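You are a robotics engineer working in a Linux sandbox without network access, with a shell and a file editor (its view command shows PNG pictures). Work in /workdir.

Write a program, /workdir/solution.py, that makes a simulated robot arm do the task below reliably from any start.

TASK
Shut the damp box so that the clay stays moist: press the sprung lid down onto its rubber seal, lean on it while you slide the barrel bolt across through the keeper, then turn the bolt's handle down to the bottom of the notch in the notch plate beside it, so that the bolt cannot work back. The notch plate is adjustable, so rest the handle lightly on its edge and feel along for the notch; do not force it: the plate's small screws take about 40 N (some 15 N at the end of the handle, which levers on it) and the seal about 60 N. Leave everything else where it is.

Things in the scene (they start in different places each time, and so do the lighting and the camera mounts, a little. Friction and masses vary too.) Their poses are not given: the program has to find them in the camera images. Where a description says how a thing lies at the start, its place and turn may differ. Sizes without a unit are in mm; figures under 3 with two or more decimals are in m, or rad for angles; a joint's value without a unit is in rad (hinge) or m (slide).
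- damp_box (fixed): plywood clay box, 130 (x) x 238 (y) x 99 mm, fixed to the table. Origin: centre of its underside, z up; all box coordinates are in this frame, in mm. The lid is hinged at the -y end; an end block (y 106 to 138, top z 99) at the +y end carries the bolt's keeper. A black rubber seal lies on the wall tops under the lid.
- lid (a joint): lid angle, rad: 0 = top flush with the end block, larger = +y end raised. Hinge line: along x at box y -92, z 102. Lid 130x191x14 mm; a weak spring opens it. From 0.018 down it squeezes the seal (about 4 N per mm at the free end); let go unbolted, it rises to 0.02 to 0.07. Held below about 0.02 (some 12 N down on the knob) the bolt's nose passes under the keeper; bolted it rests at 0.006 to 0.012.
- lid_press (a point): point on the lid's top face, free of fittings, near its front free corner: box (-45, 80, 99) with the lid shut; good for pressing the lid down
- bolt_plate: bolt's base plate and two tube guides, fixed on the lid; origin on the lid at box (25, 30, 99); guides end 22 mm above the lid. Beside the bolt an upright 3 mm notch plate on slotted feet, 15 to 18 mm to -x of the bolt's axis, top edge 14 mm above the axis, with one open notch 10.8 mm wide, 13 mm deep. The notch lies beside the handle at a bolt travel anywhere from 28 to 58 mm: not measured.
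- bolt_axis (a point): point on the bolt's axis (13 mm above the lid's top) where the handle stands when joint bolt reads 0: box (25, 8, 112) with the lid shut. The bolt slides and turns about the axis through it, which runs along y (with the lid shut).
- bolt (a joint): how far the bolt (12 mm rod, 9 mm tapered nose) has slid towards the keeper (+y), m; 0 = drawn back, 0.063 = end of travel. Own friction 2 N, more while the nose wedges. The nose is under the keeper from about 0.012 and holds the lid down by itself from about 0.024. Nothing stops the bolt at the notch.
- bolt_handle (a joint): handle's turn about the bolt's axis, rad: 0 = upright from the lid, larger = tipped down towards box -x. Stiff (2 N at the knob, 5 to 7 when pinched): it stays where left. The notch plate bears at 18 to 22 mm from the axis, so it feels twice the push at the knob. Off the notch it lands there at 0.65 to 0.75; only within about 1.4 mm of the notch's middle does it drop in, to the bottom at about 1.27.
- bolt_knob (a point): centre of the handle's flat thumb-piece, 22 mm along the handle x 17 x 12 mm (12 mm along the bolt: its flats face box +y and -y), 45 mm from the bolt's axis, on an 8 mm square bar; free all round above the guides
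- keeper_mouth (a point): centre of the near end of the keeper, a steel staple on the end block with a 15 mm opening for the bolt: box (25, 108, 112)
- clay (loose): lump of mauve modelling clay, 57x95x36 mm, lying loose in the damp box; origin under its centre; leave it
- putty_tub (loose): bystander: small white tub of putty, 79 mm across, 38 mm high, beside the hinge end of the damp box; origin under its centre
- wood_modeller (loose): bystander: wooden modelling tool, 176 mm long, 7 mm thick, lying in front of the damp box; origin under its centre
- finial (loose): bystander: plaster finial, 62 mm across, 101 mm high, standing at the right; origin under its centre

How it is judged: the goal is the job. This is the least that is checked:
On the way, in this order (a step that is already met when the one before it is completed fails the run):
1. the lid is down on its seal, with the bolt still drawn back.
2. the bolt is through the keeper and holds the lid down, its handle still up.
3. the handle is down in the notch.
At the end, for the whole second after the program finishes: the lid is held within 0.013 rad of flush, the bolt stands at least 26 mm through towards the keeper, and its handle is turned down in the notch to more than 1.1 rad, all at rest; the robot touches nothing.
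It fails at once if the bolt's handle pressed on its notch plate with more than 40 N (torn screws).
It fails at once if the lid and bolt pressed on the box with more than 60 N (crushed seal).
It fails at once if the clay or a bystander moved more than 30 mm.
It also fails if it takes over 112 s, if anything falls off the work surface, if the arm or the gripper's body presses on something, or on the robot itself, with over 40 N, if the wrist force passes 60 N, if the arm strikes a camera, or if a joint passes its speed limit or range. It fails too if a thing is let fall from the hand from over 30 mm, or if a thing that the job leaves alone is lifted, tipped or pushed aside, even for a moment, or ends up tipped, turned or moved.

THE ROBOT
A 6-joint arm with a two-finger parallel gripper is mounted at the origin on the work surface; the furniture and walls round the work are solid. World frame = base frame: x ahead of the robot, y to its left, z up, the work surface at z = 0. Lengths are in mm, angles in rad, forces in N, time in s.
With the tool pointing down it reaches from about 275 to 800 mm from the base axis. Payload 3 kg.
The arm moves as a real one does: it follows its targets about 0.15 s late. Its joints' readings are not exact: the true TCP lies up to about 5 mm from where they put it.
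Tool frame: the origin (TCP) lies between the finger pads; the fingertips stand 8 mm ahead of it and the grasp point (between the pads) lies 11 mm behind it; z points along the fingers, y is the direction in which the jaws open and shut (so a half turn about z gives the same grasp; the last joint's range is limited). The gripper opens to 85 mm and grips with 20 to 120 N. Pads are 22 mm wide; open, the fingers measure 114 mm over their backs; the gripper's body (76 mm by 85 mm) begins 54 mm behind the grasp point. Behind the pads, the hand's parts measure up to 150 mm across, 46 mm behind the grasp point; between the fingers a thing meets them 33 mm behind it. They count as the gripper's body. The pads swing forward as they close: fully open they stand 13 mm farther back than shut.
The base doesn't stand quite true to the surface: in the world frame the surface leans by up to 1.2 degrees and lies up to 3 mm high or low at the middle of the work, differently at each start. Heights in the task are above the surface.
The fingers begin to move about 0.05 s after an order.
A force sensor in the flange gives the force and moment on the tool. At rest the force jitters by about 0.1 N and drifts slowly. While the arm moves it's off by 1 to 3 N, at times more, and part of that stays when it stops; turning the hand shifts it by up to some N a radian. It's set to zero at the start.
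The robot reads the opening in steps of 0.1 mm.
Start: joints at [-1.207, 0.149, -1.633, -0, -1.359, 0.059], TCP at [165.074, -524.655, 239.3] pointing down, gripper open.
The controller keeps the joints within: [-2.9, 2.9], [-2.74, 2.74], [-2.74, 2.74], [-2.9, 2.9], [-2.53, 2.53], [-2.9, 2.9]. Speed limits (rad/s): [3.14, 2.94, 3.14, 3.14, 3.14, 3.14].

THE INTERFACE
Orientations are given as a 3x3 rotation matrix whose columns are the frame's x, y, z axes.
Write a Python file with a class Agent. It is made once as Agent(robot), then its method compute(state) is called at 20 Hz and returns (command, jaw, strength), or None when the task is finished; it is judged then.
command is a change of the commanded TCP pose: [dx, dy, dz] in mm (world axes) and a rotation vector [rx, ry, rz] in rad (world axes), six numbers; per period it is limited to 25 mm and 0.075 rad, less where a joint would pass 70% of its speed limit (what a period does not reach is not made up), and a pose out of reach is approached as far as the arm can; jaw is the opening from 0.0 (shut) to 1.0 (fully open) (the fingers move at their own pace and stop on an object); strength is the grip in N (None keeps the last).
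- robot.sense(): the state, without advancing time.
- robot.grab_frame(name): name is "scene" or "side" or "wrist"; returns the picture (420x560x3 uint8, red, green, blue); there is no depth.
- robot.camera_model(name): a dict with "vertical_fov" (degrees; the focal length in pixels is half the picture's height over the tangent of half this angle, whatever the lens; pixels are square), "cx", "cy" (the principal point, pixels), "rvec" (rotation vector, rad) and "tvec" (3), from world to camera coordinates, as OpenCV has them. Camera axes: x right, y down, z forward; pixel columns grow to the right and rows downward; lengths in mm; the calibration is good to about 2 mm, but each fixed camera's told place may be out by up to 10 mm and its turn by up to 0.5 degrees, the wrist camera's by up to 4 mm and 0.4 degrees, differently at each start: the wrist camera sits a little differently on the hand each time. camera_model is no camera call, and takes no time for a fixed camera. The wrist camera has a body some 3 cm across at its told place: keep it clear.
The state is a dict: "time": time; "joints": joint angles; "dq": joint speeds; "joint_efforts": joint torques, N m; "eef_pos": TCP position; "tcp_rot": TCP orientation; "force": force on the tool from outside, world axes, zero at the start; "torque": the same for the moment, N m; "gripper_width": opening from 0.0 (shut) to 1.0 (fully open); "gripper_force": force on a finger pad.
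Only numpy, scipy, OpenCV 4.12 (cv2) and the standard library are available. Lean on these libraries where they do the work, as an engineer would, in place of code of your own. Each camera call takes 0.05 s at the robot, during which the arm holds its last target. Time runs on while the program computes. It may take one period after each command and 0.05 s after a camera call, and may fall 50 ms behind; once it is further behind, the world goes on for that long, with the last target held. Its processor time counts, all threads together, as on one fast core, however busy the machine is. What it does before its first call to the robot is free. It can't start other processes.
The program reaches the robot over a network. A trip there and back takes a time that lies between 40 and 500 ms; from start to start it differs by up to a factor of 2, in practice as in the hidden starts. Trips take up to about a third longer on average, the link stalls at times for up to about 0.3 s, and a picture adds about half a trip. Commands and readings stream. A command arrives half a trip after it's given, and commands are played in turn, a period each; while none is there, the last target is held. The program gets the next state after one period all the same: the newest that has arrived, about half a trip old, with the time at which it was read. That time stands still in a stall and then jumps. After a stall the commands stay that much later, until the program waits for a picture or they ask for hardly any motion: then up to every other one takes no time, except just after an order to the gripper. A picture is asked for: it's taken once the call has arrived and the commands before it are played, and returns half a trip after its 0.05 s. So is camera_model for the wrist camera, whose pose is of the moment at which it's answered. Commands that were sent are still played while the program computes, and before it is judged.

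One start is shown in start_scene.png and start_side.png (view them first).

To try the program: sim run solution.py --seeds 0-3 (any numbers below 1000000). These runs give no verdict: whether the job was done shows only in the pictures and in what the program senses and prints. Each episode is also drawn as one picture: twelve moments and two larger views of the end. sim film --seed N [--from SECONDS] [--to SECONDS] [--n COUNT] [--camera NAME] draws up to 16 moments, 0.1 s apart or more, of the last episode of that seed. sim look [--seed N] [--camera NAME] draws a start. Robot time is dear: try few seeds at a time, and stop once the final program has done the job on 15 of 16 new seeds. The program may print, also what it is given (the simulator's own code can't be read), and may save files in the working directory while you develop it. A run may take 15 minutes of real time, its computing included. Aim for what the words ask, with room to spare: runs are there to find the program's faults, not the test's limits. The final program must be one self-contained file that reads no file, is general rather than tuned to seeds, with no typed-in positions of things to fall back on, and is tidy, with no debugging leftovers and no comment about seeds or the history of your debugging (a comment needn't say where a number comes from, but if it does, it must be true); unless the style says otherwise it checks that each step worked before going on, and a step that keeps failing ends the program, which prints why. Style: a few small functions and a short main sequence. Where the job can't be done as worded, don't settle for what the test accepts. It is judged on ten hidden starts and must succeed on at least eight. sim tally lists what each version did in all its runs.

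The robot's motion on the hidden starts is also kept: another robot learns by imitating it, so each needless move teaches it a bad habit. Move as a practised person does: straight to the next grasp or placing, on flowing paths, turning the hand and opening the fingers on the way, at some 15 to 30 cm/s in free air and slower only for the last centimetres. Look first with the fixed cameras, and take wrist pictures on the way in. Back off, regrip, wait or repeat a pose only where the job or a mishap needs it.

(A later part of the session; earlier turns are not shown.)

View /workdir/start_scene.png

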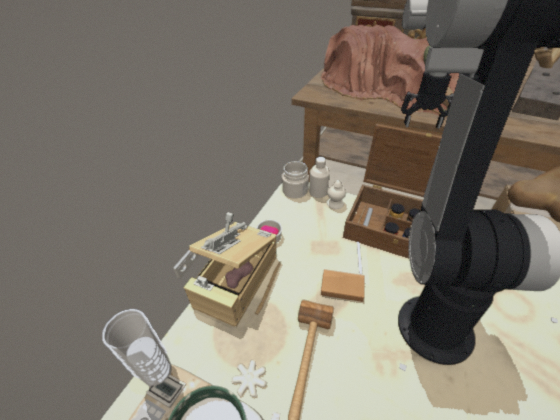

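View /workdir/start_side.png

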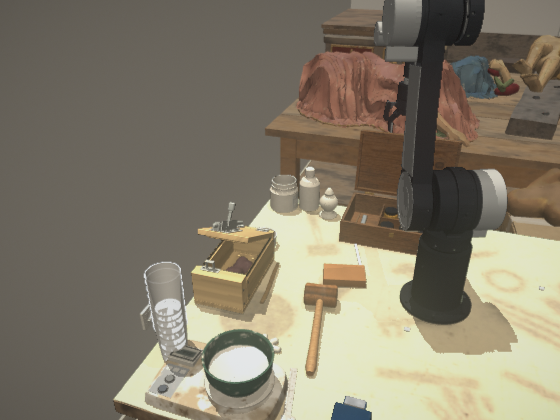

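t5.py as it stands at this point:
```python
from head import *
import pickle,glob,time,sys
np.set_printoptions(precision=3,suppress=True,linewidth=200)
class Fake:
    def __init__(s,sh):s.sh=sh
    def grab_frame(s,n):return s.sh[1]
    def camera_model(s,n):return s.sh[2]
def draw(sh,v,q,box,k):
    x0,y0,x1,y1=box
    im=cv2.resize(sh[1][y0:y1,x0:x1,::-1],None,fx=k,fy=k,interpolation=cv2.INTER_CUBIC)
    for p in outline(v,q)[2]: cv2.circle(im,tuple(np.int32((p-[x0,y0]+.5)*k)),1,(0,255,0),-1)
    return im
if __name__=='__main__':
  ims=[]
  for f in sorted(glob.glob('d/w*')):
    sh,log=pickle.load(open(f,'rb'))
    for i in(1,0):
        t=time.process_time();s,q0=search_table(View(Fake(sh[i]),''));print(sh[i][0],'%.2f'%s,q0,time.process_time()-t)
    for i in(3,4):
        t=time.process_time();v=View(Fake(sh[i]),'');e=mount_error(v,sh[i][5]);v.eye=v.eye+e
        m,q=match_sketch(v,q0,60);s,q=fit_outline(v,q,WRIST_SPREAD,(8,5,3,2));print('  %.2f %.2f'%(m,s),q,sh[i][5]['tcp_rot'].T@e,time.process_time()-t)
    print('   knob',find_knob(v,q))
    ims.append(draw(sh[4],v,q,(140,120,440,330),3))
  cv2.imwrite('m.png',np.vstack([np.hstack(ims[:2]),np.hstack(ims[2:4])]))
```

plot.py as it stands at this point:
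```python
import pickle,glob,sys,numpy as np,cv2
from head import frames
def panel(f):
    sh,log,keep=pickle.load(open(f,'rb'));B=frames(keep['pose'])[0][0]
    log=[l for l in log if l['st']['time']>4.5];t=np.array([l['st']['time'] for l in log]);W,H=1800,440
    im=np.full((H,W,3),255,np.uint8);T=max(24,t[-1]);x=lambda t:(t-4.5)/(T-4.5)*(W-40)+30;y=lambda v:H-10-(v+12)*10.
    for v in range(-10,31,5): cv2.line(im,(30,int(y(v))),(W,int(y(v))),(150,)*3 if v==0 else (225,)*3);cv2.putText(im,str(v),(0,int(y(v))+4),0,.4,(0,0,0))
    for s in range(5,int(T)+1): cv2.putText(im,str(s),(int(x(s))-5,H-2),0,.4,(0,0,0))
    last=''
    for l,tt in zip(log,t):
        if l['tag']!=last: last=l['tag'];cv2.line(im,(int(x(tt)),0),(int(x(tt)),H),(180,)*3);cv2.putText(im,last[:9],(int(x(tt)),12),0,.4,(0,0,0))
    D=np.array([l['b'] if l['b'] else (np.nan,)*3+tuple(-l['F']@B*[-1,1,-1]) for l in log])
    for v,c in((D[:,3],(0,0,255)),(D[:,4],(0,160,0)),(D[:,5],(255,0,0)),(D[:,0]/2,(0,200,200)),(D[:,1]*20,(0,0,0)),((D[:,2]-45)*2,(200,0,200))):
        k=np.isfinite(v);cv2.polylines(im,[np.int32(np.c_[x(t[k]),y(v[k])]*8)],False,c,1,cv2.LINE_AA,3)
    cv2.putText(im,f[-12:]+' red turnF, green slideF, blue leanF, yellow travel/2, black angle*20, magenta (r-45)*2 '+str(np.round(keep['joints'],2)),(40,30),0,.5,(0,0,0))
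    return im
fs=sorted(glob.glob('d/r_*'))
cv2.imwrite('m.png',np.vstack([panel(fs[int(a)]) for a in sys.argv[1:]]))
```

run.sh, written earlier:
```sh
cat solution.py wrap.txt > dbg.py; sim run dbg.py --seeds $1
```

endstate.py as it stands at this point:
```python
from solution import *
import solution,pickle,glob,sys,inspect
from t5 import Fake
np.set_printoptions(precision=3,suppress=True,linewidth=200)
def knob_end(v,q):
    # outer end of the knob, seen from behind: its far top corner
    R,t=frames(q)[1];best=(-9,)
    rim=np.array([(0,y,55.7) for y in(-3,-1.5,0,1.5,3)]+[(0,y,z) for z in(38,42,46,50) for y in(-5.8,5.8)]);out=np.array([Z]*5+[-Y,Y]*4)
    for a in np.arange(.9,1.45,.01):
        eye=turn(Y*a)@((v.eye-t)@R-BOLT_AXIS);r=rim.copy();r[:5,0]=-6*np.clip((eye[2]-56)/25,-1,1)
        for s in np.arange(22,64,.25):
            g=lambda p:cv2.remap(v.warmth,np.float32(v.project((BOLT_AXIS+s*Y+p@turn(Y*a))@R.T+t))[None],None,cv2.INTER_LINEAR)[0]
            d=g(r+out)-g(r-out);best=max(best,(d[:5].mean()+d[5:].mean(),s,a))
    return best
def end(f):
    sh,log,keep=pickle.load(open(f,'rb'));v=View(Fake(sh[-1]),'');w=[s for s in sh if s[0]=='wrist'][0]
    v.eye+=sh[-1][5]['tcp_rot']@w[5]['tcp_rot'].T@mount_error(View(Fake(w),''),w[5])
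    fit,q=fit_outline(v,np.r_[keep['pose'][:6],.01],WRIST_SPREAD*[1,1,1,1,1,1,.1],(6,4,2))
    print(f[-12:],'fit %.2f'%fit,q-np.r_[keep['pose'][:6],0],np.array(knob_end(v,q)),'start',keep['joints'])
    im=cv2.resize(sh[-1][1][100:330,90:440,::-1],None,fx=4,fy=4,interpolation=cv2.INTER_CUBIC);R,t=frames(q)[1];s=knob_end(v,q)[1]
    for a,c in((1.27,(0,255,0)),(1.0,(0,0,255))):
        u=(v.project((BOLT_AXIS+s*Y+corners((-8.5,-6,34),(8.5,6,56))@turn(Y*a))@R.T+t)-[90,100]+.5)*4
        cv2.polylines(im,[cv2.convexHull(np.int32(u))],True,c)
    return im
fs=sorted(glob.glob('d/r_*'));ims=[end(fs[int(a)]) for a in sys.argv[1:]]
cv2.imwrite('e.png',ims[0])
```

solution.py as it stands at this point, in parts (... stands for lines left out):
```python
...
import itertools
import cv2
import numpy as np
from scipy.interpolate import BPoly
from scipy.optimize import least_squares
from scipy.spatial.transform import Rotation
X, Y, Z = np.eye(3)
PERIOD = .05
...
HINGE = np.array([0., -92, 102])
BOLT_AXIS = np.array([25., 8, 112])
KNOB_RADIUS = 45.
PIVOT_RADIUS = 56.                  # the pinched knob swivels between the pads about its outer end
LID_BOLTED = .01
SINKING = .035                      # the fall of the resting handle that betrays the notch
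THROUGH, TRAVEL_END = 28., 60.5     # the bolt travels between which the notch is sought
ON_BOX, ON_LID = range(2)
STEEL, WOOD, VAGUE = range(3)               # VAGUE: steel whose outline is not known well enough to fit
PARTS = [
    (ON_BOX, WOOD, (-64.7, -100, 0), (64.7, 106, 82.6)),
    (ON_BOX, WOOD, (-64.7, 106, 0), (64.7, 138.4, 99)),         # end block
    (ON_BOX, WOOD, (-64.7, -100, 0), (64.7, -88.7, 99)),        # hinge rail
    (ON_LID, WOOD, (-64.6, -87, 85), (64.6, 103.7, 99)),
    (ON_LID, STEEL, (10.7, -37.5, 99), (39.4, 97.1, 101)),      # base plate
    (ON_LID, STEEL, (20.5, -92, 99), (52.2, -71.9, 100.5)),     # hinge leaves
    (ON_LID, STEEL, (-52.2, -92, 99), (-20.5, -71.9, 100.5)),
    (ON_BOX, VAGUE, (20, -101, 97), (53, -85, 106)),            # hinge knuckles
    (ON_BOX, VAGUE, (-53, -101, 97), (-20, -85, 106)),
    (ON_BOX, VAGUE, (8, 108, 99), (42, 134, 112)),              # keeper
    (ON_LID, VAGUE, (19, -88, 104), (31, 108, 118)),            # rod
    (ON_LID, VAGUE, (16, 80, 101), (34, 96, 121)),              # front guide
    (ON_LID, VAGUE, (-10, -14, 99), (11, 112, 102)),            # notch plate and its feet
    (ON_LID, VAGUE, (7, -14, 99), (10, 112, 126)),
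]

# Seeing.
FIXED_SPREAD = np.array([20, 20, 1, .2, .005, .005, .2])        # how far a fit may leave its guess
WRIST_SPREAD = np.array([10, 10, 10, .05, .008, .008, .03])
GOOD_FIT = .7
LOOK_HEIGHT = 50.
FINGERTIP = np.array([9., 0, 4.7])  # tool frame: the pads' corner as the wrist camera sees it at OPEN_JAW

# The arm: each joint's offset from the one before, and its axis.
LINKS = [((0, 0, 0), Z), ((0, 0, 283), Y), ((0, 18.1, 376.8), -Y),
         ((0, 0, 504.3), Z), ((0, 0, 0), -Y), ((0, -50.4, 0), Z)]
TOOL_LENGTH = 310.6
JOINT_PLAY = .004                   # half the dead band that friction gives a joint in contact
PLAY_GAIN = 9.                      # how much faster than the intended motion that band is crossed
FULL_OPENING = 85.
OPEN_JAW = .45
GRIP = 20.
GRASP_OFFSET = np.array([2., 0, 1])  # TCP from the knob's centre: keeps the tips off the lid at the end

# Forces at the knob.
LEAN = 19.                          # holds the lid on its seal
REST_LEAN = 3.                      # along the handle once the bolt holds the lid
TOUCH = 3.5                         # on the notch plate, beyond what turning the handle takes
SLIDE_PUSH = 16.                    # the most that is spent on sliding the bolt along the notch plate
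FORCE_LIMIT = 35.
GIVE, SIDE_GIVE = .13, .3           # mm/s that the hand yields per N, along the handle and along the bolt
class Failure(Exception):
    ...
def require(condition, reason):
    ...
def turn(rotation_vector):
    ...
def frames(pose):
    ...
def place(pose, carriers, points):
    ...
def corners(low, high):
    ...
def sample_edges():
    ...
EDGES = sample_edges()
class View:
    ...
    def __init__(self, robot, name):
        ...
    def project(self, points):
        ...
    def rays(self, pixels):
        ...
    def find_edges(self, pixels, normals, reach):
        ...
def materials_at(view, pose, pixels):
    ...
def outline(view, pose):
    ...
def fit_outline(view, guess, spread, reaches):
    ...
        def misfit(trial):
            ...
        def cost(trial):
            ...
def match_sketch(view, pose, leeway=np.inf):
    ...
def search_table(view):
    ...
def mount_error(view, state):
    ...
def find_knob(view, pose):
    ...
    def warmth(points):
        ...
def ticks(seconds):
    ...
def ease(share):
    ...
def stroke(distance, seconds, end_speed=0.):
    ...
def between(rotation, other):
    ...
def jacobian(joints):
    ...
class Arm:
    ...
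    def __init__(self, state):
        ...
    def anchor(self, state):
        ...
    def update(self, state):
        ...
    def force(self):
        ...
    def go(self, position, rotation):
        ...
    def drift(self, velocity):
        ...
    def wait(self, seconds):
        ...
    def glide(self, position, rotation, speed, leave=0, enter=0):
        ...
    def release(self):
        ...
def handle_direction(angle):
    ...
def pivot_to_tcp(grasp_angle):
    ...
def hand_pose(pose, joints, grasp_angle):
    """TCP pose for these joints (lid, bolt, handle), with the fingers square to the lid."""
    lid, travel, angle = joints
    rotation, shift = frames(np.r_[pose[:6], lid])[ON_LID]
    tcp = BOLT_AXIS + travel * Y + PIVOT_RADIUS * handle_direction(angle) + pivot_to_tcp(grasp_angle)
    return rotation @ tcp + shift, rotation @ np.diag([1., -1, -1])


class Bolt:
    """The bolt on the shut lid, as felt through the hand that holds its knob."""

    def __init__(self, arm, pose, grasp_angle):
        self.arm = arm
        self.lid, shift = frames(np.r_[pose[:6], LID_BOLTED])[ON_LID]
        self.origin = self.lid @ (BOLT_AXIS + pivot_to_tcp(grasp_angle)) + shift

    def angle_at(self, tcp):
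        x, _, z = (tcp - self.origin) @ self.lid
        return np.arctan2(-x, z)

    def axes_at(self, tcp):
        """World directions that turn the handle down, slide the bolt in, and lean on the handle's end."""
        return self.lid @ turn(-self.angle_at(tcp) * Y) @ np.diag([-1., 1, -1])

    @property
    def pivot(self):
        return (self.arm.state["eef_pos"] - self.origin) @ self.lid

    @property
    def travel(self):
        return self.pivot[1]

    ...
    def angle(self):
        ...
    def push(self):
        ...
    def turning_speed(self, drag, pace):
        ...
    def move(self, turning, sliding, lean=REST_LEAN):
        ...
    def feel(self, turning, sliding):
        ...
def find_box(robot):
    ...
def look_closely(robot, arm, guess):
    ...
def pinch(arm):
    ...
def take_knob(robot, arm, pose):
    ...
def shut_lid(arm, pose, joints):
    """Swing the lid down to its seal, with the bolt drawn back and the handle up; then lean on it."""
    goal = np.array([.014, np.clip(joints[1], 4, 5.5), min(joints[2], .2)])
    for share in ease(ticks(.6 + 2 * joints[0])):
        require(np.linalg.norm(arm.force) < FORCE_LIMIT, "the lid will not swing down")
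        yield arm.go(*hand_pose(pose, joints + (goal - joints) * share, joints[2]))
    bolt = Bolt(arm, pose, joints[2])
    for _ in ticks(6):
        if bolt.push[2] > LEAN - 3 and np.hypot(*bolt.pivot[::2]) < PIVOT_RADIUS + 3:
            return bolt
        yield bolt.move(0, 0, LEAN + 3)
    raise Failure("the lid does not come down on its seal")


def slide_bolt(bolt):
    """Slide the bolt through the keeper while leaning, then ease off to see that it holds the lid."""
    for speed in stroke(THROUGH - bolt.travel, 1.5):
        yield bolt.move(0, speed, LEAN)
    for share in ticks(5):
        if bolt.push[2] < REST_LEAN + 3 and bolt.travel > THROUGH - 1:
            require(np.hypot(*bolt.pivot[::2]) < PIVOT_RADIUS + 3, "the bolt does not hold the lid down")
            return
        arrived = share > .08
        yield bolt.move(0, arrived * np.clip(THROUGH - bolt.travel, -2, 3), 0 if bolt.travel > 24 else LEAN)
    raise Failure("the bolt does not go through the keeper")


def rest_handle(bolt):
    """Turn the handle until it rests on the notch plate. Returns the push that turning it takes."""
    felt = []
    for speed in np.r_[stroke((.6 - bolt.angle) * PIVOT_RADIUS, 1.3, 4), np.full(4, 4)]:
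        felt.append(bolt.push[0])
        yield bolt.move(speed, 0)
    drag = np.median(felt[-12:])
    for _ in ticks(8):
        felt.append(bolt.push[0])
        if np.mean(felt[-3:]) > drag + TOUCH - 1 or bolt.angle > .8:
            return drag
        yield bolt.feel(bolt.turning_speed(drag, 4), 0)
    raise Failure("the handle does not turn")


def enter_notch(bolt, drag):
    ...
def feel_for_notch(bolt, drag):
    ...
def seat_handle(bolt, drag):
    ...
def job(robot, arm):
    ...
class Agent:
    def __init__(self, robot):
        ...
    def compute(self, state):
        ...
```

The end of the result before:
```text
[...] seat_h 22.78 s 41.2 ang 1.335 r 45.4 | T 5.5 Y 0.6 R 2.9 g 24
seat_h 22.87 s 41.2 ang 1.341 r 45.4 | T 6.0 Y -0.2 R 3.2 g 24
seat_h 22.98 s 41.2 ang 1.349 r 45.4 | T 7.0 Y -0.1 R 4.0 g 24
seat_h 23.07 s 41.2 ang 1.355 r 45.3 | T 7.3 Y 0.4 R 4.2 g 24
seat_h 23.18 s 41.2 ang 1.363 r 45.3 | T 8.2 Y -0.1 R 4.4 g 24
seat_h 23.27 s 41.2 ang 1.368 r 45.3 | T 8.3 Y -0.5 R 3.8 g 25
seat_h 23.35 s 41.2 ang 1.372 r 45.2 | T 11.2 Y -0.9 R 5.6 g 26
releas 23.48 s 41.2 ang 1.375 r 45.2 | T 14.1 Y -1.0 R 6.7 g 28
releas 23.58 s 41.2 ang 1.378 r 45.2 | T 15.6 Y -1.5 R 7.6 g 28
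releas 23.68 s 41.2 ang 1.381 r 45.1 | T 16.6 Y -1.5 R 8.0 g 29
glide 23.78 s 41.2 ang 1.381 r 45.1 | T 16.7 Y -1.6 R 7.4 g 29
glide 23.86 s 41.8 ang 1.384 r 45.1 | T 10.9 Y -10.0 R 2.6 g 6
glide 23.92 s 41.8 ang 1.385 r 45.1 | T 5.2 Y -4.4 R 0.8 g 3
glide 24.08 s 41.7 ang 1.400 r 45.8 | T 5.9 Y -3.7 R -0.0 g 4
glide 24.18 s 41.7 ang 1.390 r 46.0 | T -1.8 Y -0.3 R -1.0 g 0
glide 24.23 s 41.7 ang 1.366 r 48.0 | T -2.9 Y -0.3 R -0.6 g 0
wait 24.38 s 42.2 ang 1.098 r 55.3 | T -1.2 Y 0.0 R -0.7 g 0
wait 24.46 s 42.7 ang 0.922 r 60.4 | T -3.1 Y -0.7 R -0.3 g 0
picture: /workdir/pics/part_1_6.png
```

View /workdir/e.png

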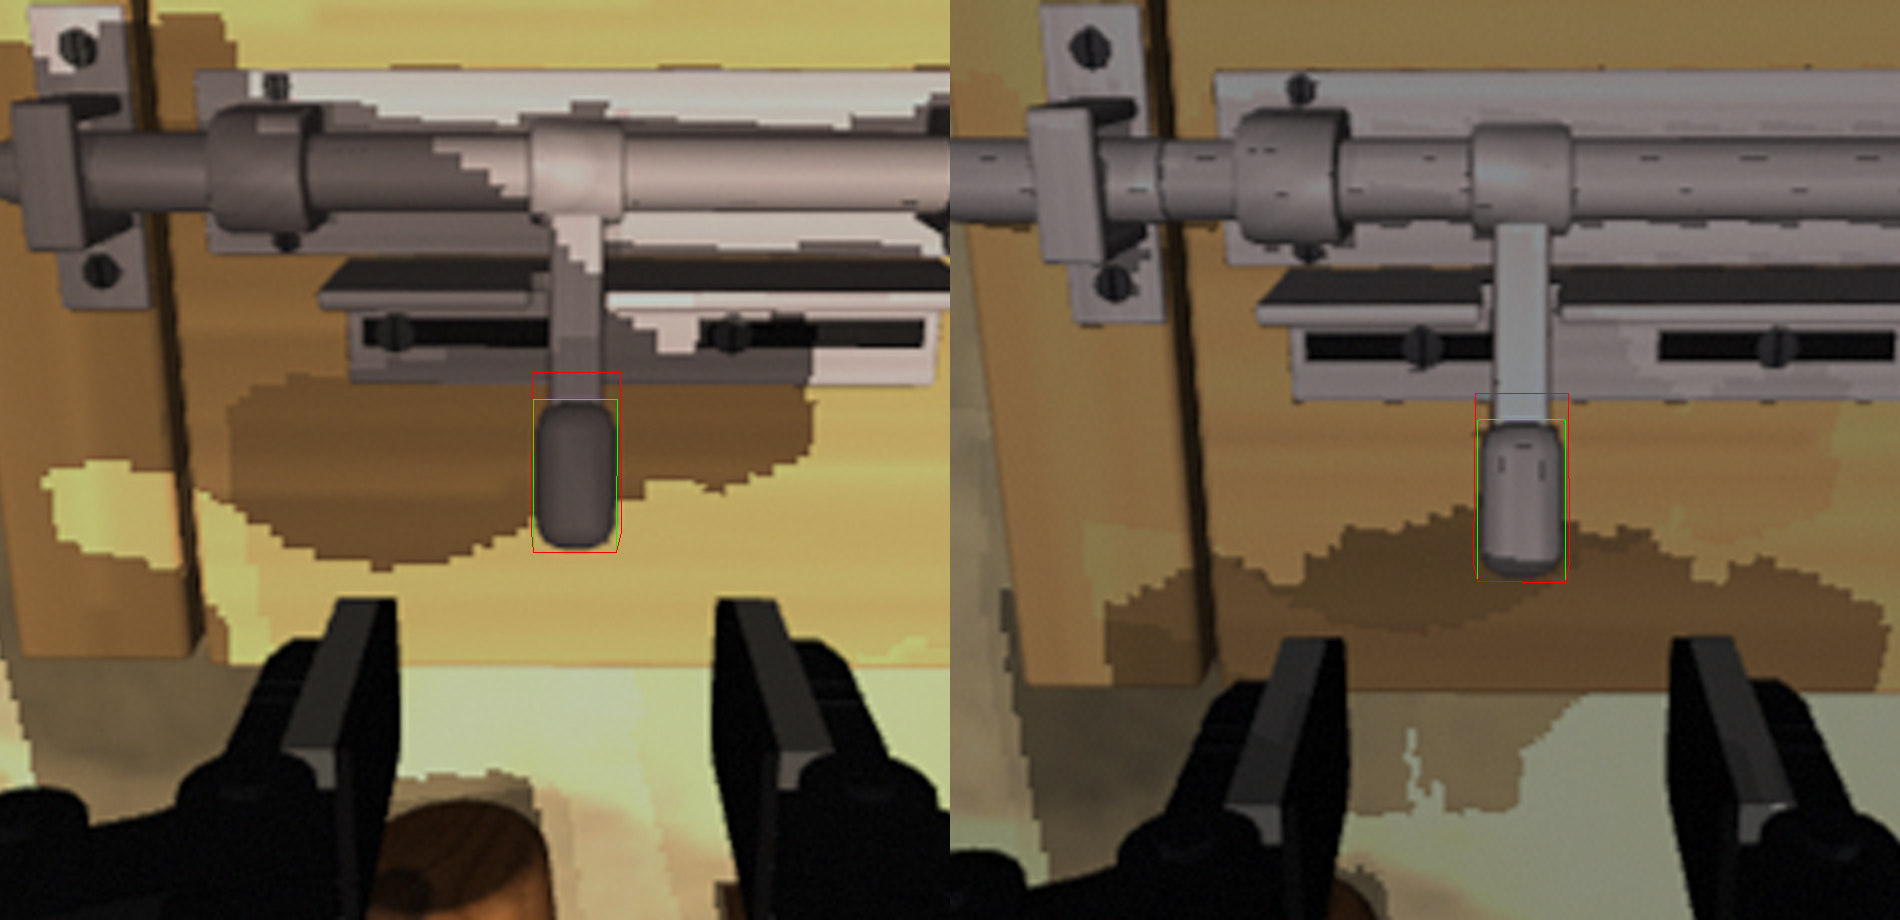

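```bash
cd /workdir; sim film --seed 6 --from 23.4 --to 24.1 --n 4 --camera side; cat > t7.py <<'E'
from solution import *
import pickle,glob
from t5 import Fake
np.set_printoptions(precision=2,suppress=True,linewidth=200)
for f in sorted(glob.glob('d/r_*')):
    sh,log,keep=pickle.load(open(f,'rb'));w=[s for s in sh if s[0]=='wrist'][0];q=keep['pose'];R,t=frames(np.r_[q[:6],.01])[1]
    e=w[5]['tcp_rot'].T@mount_error(View(Fake(w),''),w[5])
    P=np.array([(l['st']['eef_pos']-t)@R for l in log]);i=P[:,2].argmin()
    sl=[l for l in log if l['tag']=='slide_bolt'][12]
    print(f[-12:],'mount',e,'z',q[2].round(1),'lowest tcp',P[i],'seal r %.1f'%sl['b'][2],'h0 %.2f'%keep['joints'][2],'F end',log[-4]['F'])
E
python3 t7.py
```

View /workdir/pics/part_1_6.png

```text
picture: /workdir/pics/part_2_6.png
18959.70.pkl mount [ 2.66 -2.41  2.42] z -0.4 lowest tcp [-26.02  57.37 108.48] seal r 44.8 h0 0.21 F end [ 0.73 -0.6  -0.72]
19342.06.pkl mount [ 0.29 -1.32  2.68] z -6.0 lowest tcp [-26.27  46.45 112.24] seal r 44.6 h0 0.10 F end [ 1.22 -0.72 -1.35]
19345.01.pkl mount [2.31 1.46 1.52] z -3.8 lowest tcp [-27.04  66.96 114.11] seal r 44.7 h0 0.15 F end [ 0.38  0.97 -1.88]
19349.92.pkl mount [ 3.35 -1.83  1.17] z -4.6 lowest tcp [-25.71  60.99 112.81] seal r 44.2 h0 0.28 F end [ 0.51  1.12 -2.09]
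19468.29.pkl mount [-2.29 -2.19 -0.37] z -4.6 lowest tcp [-25.68  36.24 116.85] seal r 45.8 h0 0.27 F end [-0.07  4.04  0.17]
19468.83.pkl mount [ 0.14 -1.25 -2.23] z -1.6 lowest tcp [-26.78  41.32 114.93] seal r 45.1 h0 0.21 F end [-0.29  2.23  0.84]
19470.71.pkl mount [ 0.61 -2.38  4.2 ] z -4.8 lowest tcp [-28.2   49.71 111.66] seal r 45.4 h0 0.07 F end [-0.12 -0.45 -3.13]
19471.48.pkl mount [ 0.58 -0.13  2.39] z -0.9 lowest tcp [-24.9   36.09 112.87] seal r 44.3 h0 0.19 F end [-0.15  0.72 -3.53]
```

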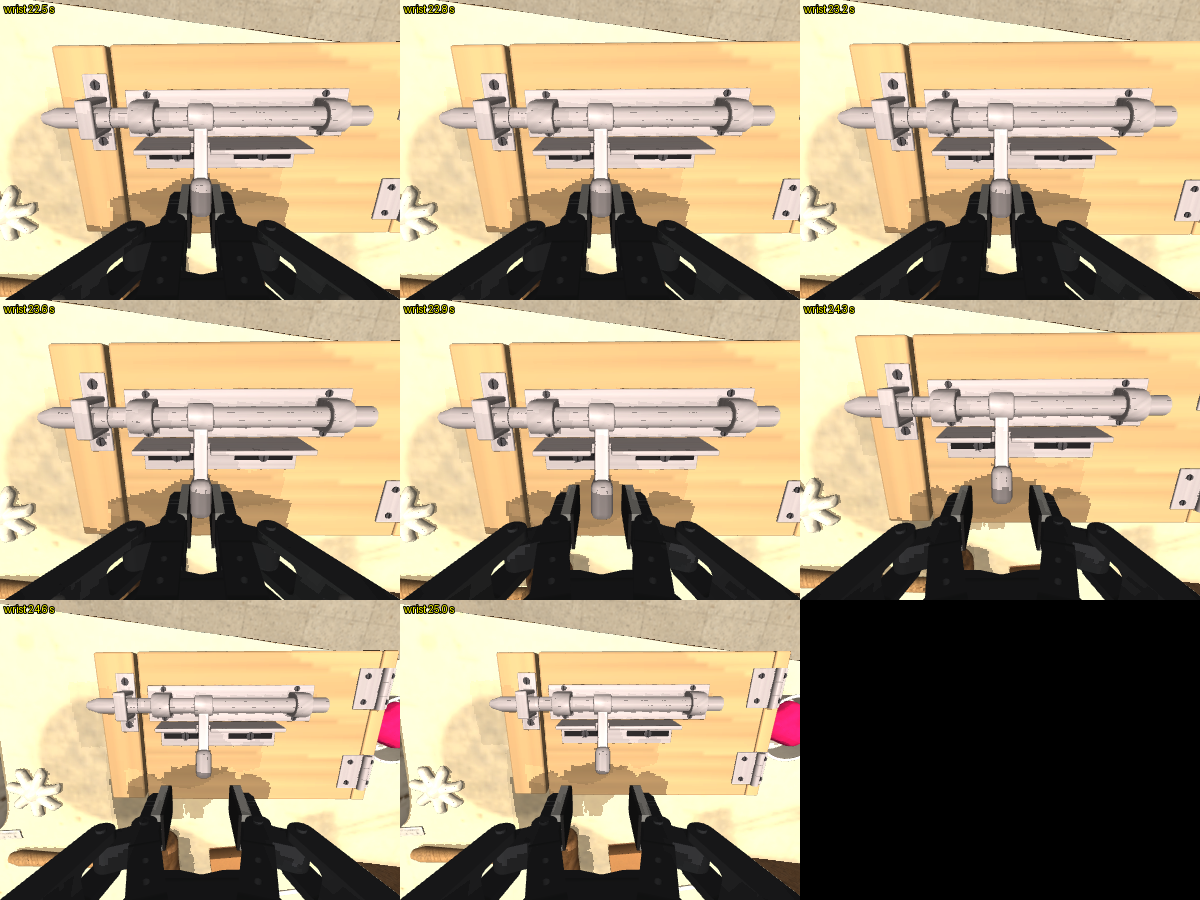

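```bash
cd /workdir; python3 - <<'E'
s=open('solution.py').read()
s=s.replace("FINGERTIP = np.array([9., 0, 4.7])","FINGERTIP = np.array([8., 0, 3.2])").replace("GRASP_OFFSET = np.array([2., 0, 1])","GRASP_OFFSET = np.array([2., 0, 4])")
s=s.replace("np.array([.014, np.clip","np.array([.018, np.clip")
a=s.index("def slide_bolt");b=s.index("def rest_handle")
s=s[:a]+'''def slide_bolt(bolt):
    """Slide the bolt through the keeper while leaning on the lid, and ease off once it is through."""
    for speed in stroke(THROUGH + .5 - bolt.travel, 1.5):
        yield bolt.move(0, speed, LEAN)
    for share in ticks(5):
        if bolt.travel > THROUGH - 1 and bolt.push[2] < LEAN - 5:
            require(bolt.lid_is_down, "the bolt does not hold the lid down")
            return
        caught_up = share > .08
        yield bolt.move(0, caught_up * np.clip(THROUGH - bolt.travel, -2, 3), 2 * REST_LEAN if bolt.travel > 24 else LEAN)
    raise Failure("the bolt does not go through the keeper")


'''+s[b:]
s=s.replace("np.hypot(*bolt.pivot[::2]) < PIVOT_RADIUS + 3:","bolt.lid_is_down:")
s=s.replace('''    @property
    def travel(self):''','''    @property
    def lid_is_down(self):
        return np.hypot(*self.pivot[::2]) < PIVOT_RADIUS + 4

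    @property
    def travel(self):''')
s=s.replace('''    for speed in np.r_[stroke((.6 - bolt.angle) * PIVOT_RADIUS, 1.3, 4), np.full(4, 4)]:''','''    free_arc = (.61 - bolt.angle_at(bolt.arm.position)) * PIVOT_RADIUS
    for speed in np.r_[stroke(free_arc, 1.3, 4), np.full(4, 4)]:''').replace("bolt.angle > .8:","bolt.angle > .77:")
open('solution.py','w').write(s)
s=open('endstate.py').read()
a=s.index("def knob_end");b=s.index("def end")
s=s[:a]+'''def knob_end(v,q):
    R,t=frames(q)[1];best=(-9,)
    rim=np.array([(6.5,y,34.5) for y in(-5,5)]+[(3,y,z) for z in(38,42,46,50) for y in(-5.8,5.8)]+[(0,y,56) for y in(-2,2)]);out=np.array([-Z]*2+[-Y,Y]*4+[Z]*2)
    lum=v.lum
    for s in np.arange(22,64,.25):
        g=lambda p:cv2.remap(v.warmth,np.float32(v.project((BOLT_AXIS+s*Y+p@turn(Y*1.27))@R.T+t))[None],None,cv2.INTER_LINEAR)[0]
        d=g(rim+out)-g(rim-out);best=max(best,(d[2:].mean(),s))
    return best
'''+s[b:].replace("    v.eye+=","    v.lum=0;v.eye+=")
s=s.replace("    return im\n","    c=np.int32((v.project((BOLT_AXIS+s*Y+np.array([0,0,25])@turn(Y*1.27))@R.T+t)-[90,100])*4);return cv2.resize(cv2.getRectSubPix(im,(900,500),(float(c[0]-150),float(c[1]))),None,fx=.5,fy=.5,interpolation=cv2.INTER_AREA)\n")
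s=s.replace("cv2.imwrite('e.png',ims[0])","ims+=[ims[0]*0]*(-len(ims)%4)\ncv2.imwrite('e.png',np.vstack([np.hstack(ims[i:i+4]) for i in range(0,len(ims),4)]))").replace("c)\n    c=","c,2)\n    c=")
open('endstate.py','w').write(s)
E
sh run.sh 8-11; python3 plot.py -4 -3 -2 -1; python3 endstate.py -4 -3 -2 -1; python3 t7.py | tail -4
```

View /workdir/m.png

View /workdir/e.png

```text
seed 8: ran (24.27 s, 0.27 s of it while the program computed)
  peaks (forces smoothed over 0.04 s; joint_speed as a share of its limit): {'wrist_N': 29.62, 'joint_speed': 0.17}
  printed:
    The box is shut and bolted.
    /workdir/d/r_1799219613.86.pkl
seed 9: ran (29.54 s, 0.26 s of it while the program computed)
  peaks (forces smoothed over 0.04 s; joint_speed as a share of its limit): {'wrist_N': 25.35, 'joint_speed': 0.18}
  printed:
    The box is shut and bolted.
    /workdir/d/r_1799219617.94.pkl
seed 10: ran (32.27 s, 0.26 s of it while the program computed)
  peaks (forces smoothed over 0.04 s; joint_speed as a share of its limit): {'wrist_N': 19.53, 'joint_speed': 0.19}
  printed:
    The box is shut and bolted.
    /workdir/d/r_1799219620.98.pkl
seed 11: ran (27.07 s, 0.27 s of it while the program computed)
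  peaks (forces smoothed over 0.04 s; joint_speed as a share of its limit): {'wrist_N': 22.36, 'joint_speed': 0.14}
  printed:
    The box is shut and bolted.
    /workdir/d/r_1799219614.81.pkl
seed 8 drawn, picture: /workdir/pics/film_19_8.png
seed 9 drawn, picture: /workdir/pics/film_19_9.png
seed 10 drawn, picture: /workdir/pics/film_19_10.png
seed 11 drawn, picture: /workdir/pics/film_19_11.png
4 run
19613.86.pkl fit 0.90 [-1.229 -2.457  2.879 -0.002 -0.007 -0.     0.011] [ 0.542 36.75 ] start [0.527 2.    0.12 ]
19614.81.pkl fit 0.91 [ 0.467 -0.529  2.433  0.001 -0.006  0.     0.013] [ 0.552 43.   ] start [0.538 2.    0.18 ]
19617.94.pkl fit 0.67 [ 2.836  3.394  5.465 -0.001 -0.009 -0.012  0.01 ] [ 0.456 46.75 ] start [0.363 5.75  0.3  ]
19620.98.pkl fit 0.90 [ 2.998 -3.725  5.3   -0.001 -0.007 -0.003  0.012] [ 0.591 58.5  ] start [0.35 5.75 0.1 ]
19613.86.pkl mount [0.4  0.03 0.96] z -3.7 lowest tcp [-29.98  44.7  116.06] seal r 44.9 h0 0.12 F end [0.33 0.21 0.34]
19614.81.pkl mount [ 2.7  -2.41 -1.6 ] z -4.6 lowest tcp [-30.6   51.43 113.96] seal r 44.5 h0 0.18 F end [-1.05  1.43  0.23]
19617.94.pkl mount [-7.63 -0.65 15.01] z -20.6 lowest tcp [-20.8   66.65 122.62] seal r 44.0 h0 0.30 F end [-0.79  0.77 -2.64]
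19620.98.pkl mount [ 1.93  1.28 -2.32] z -1.6 lowest tcp [-27.56  65.67 112.61] seal r 43.9 h0 0.10 F end [ 0.82 -0.29 -1.87]
```

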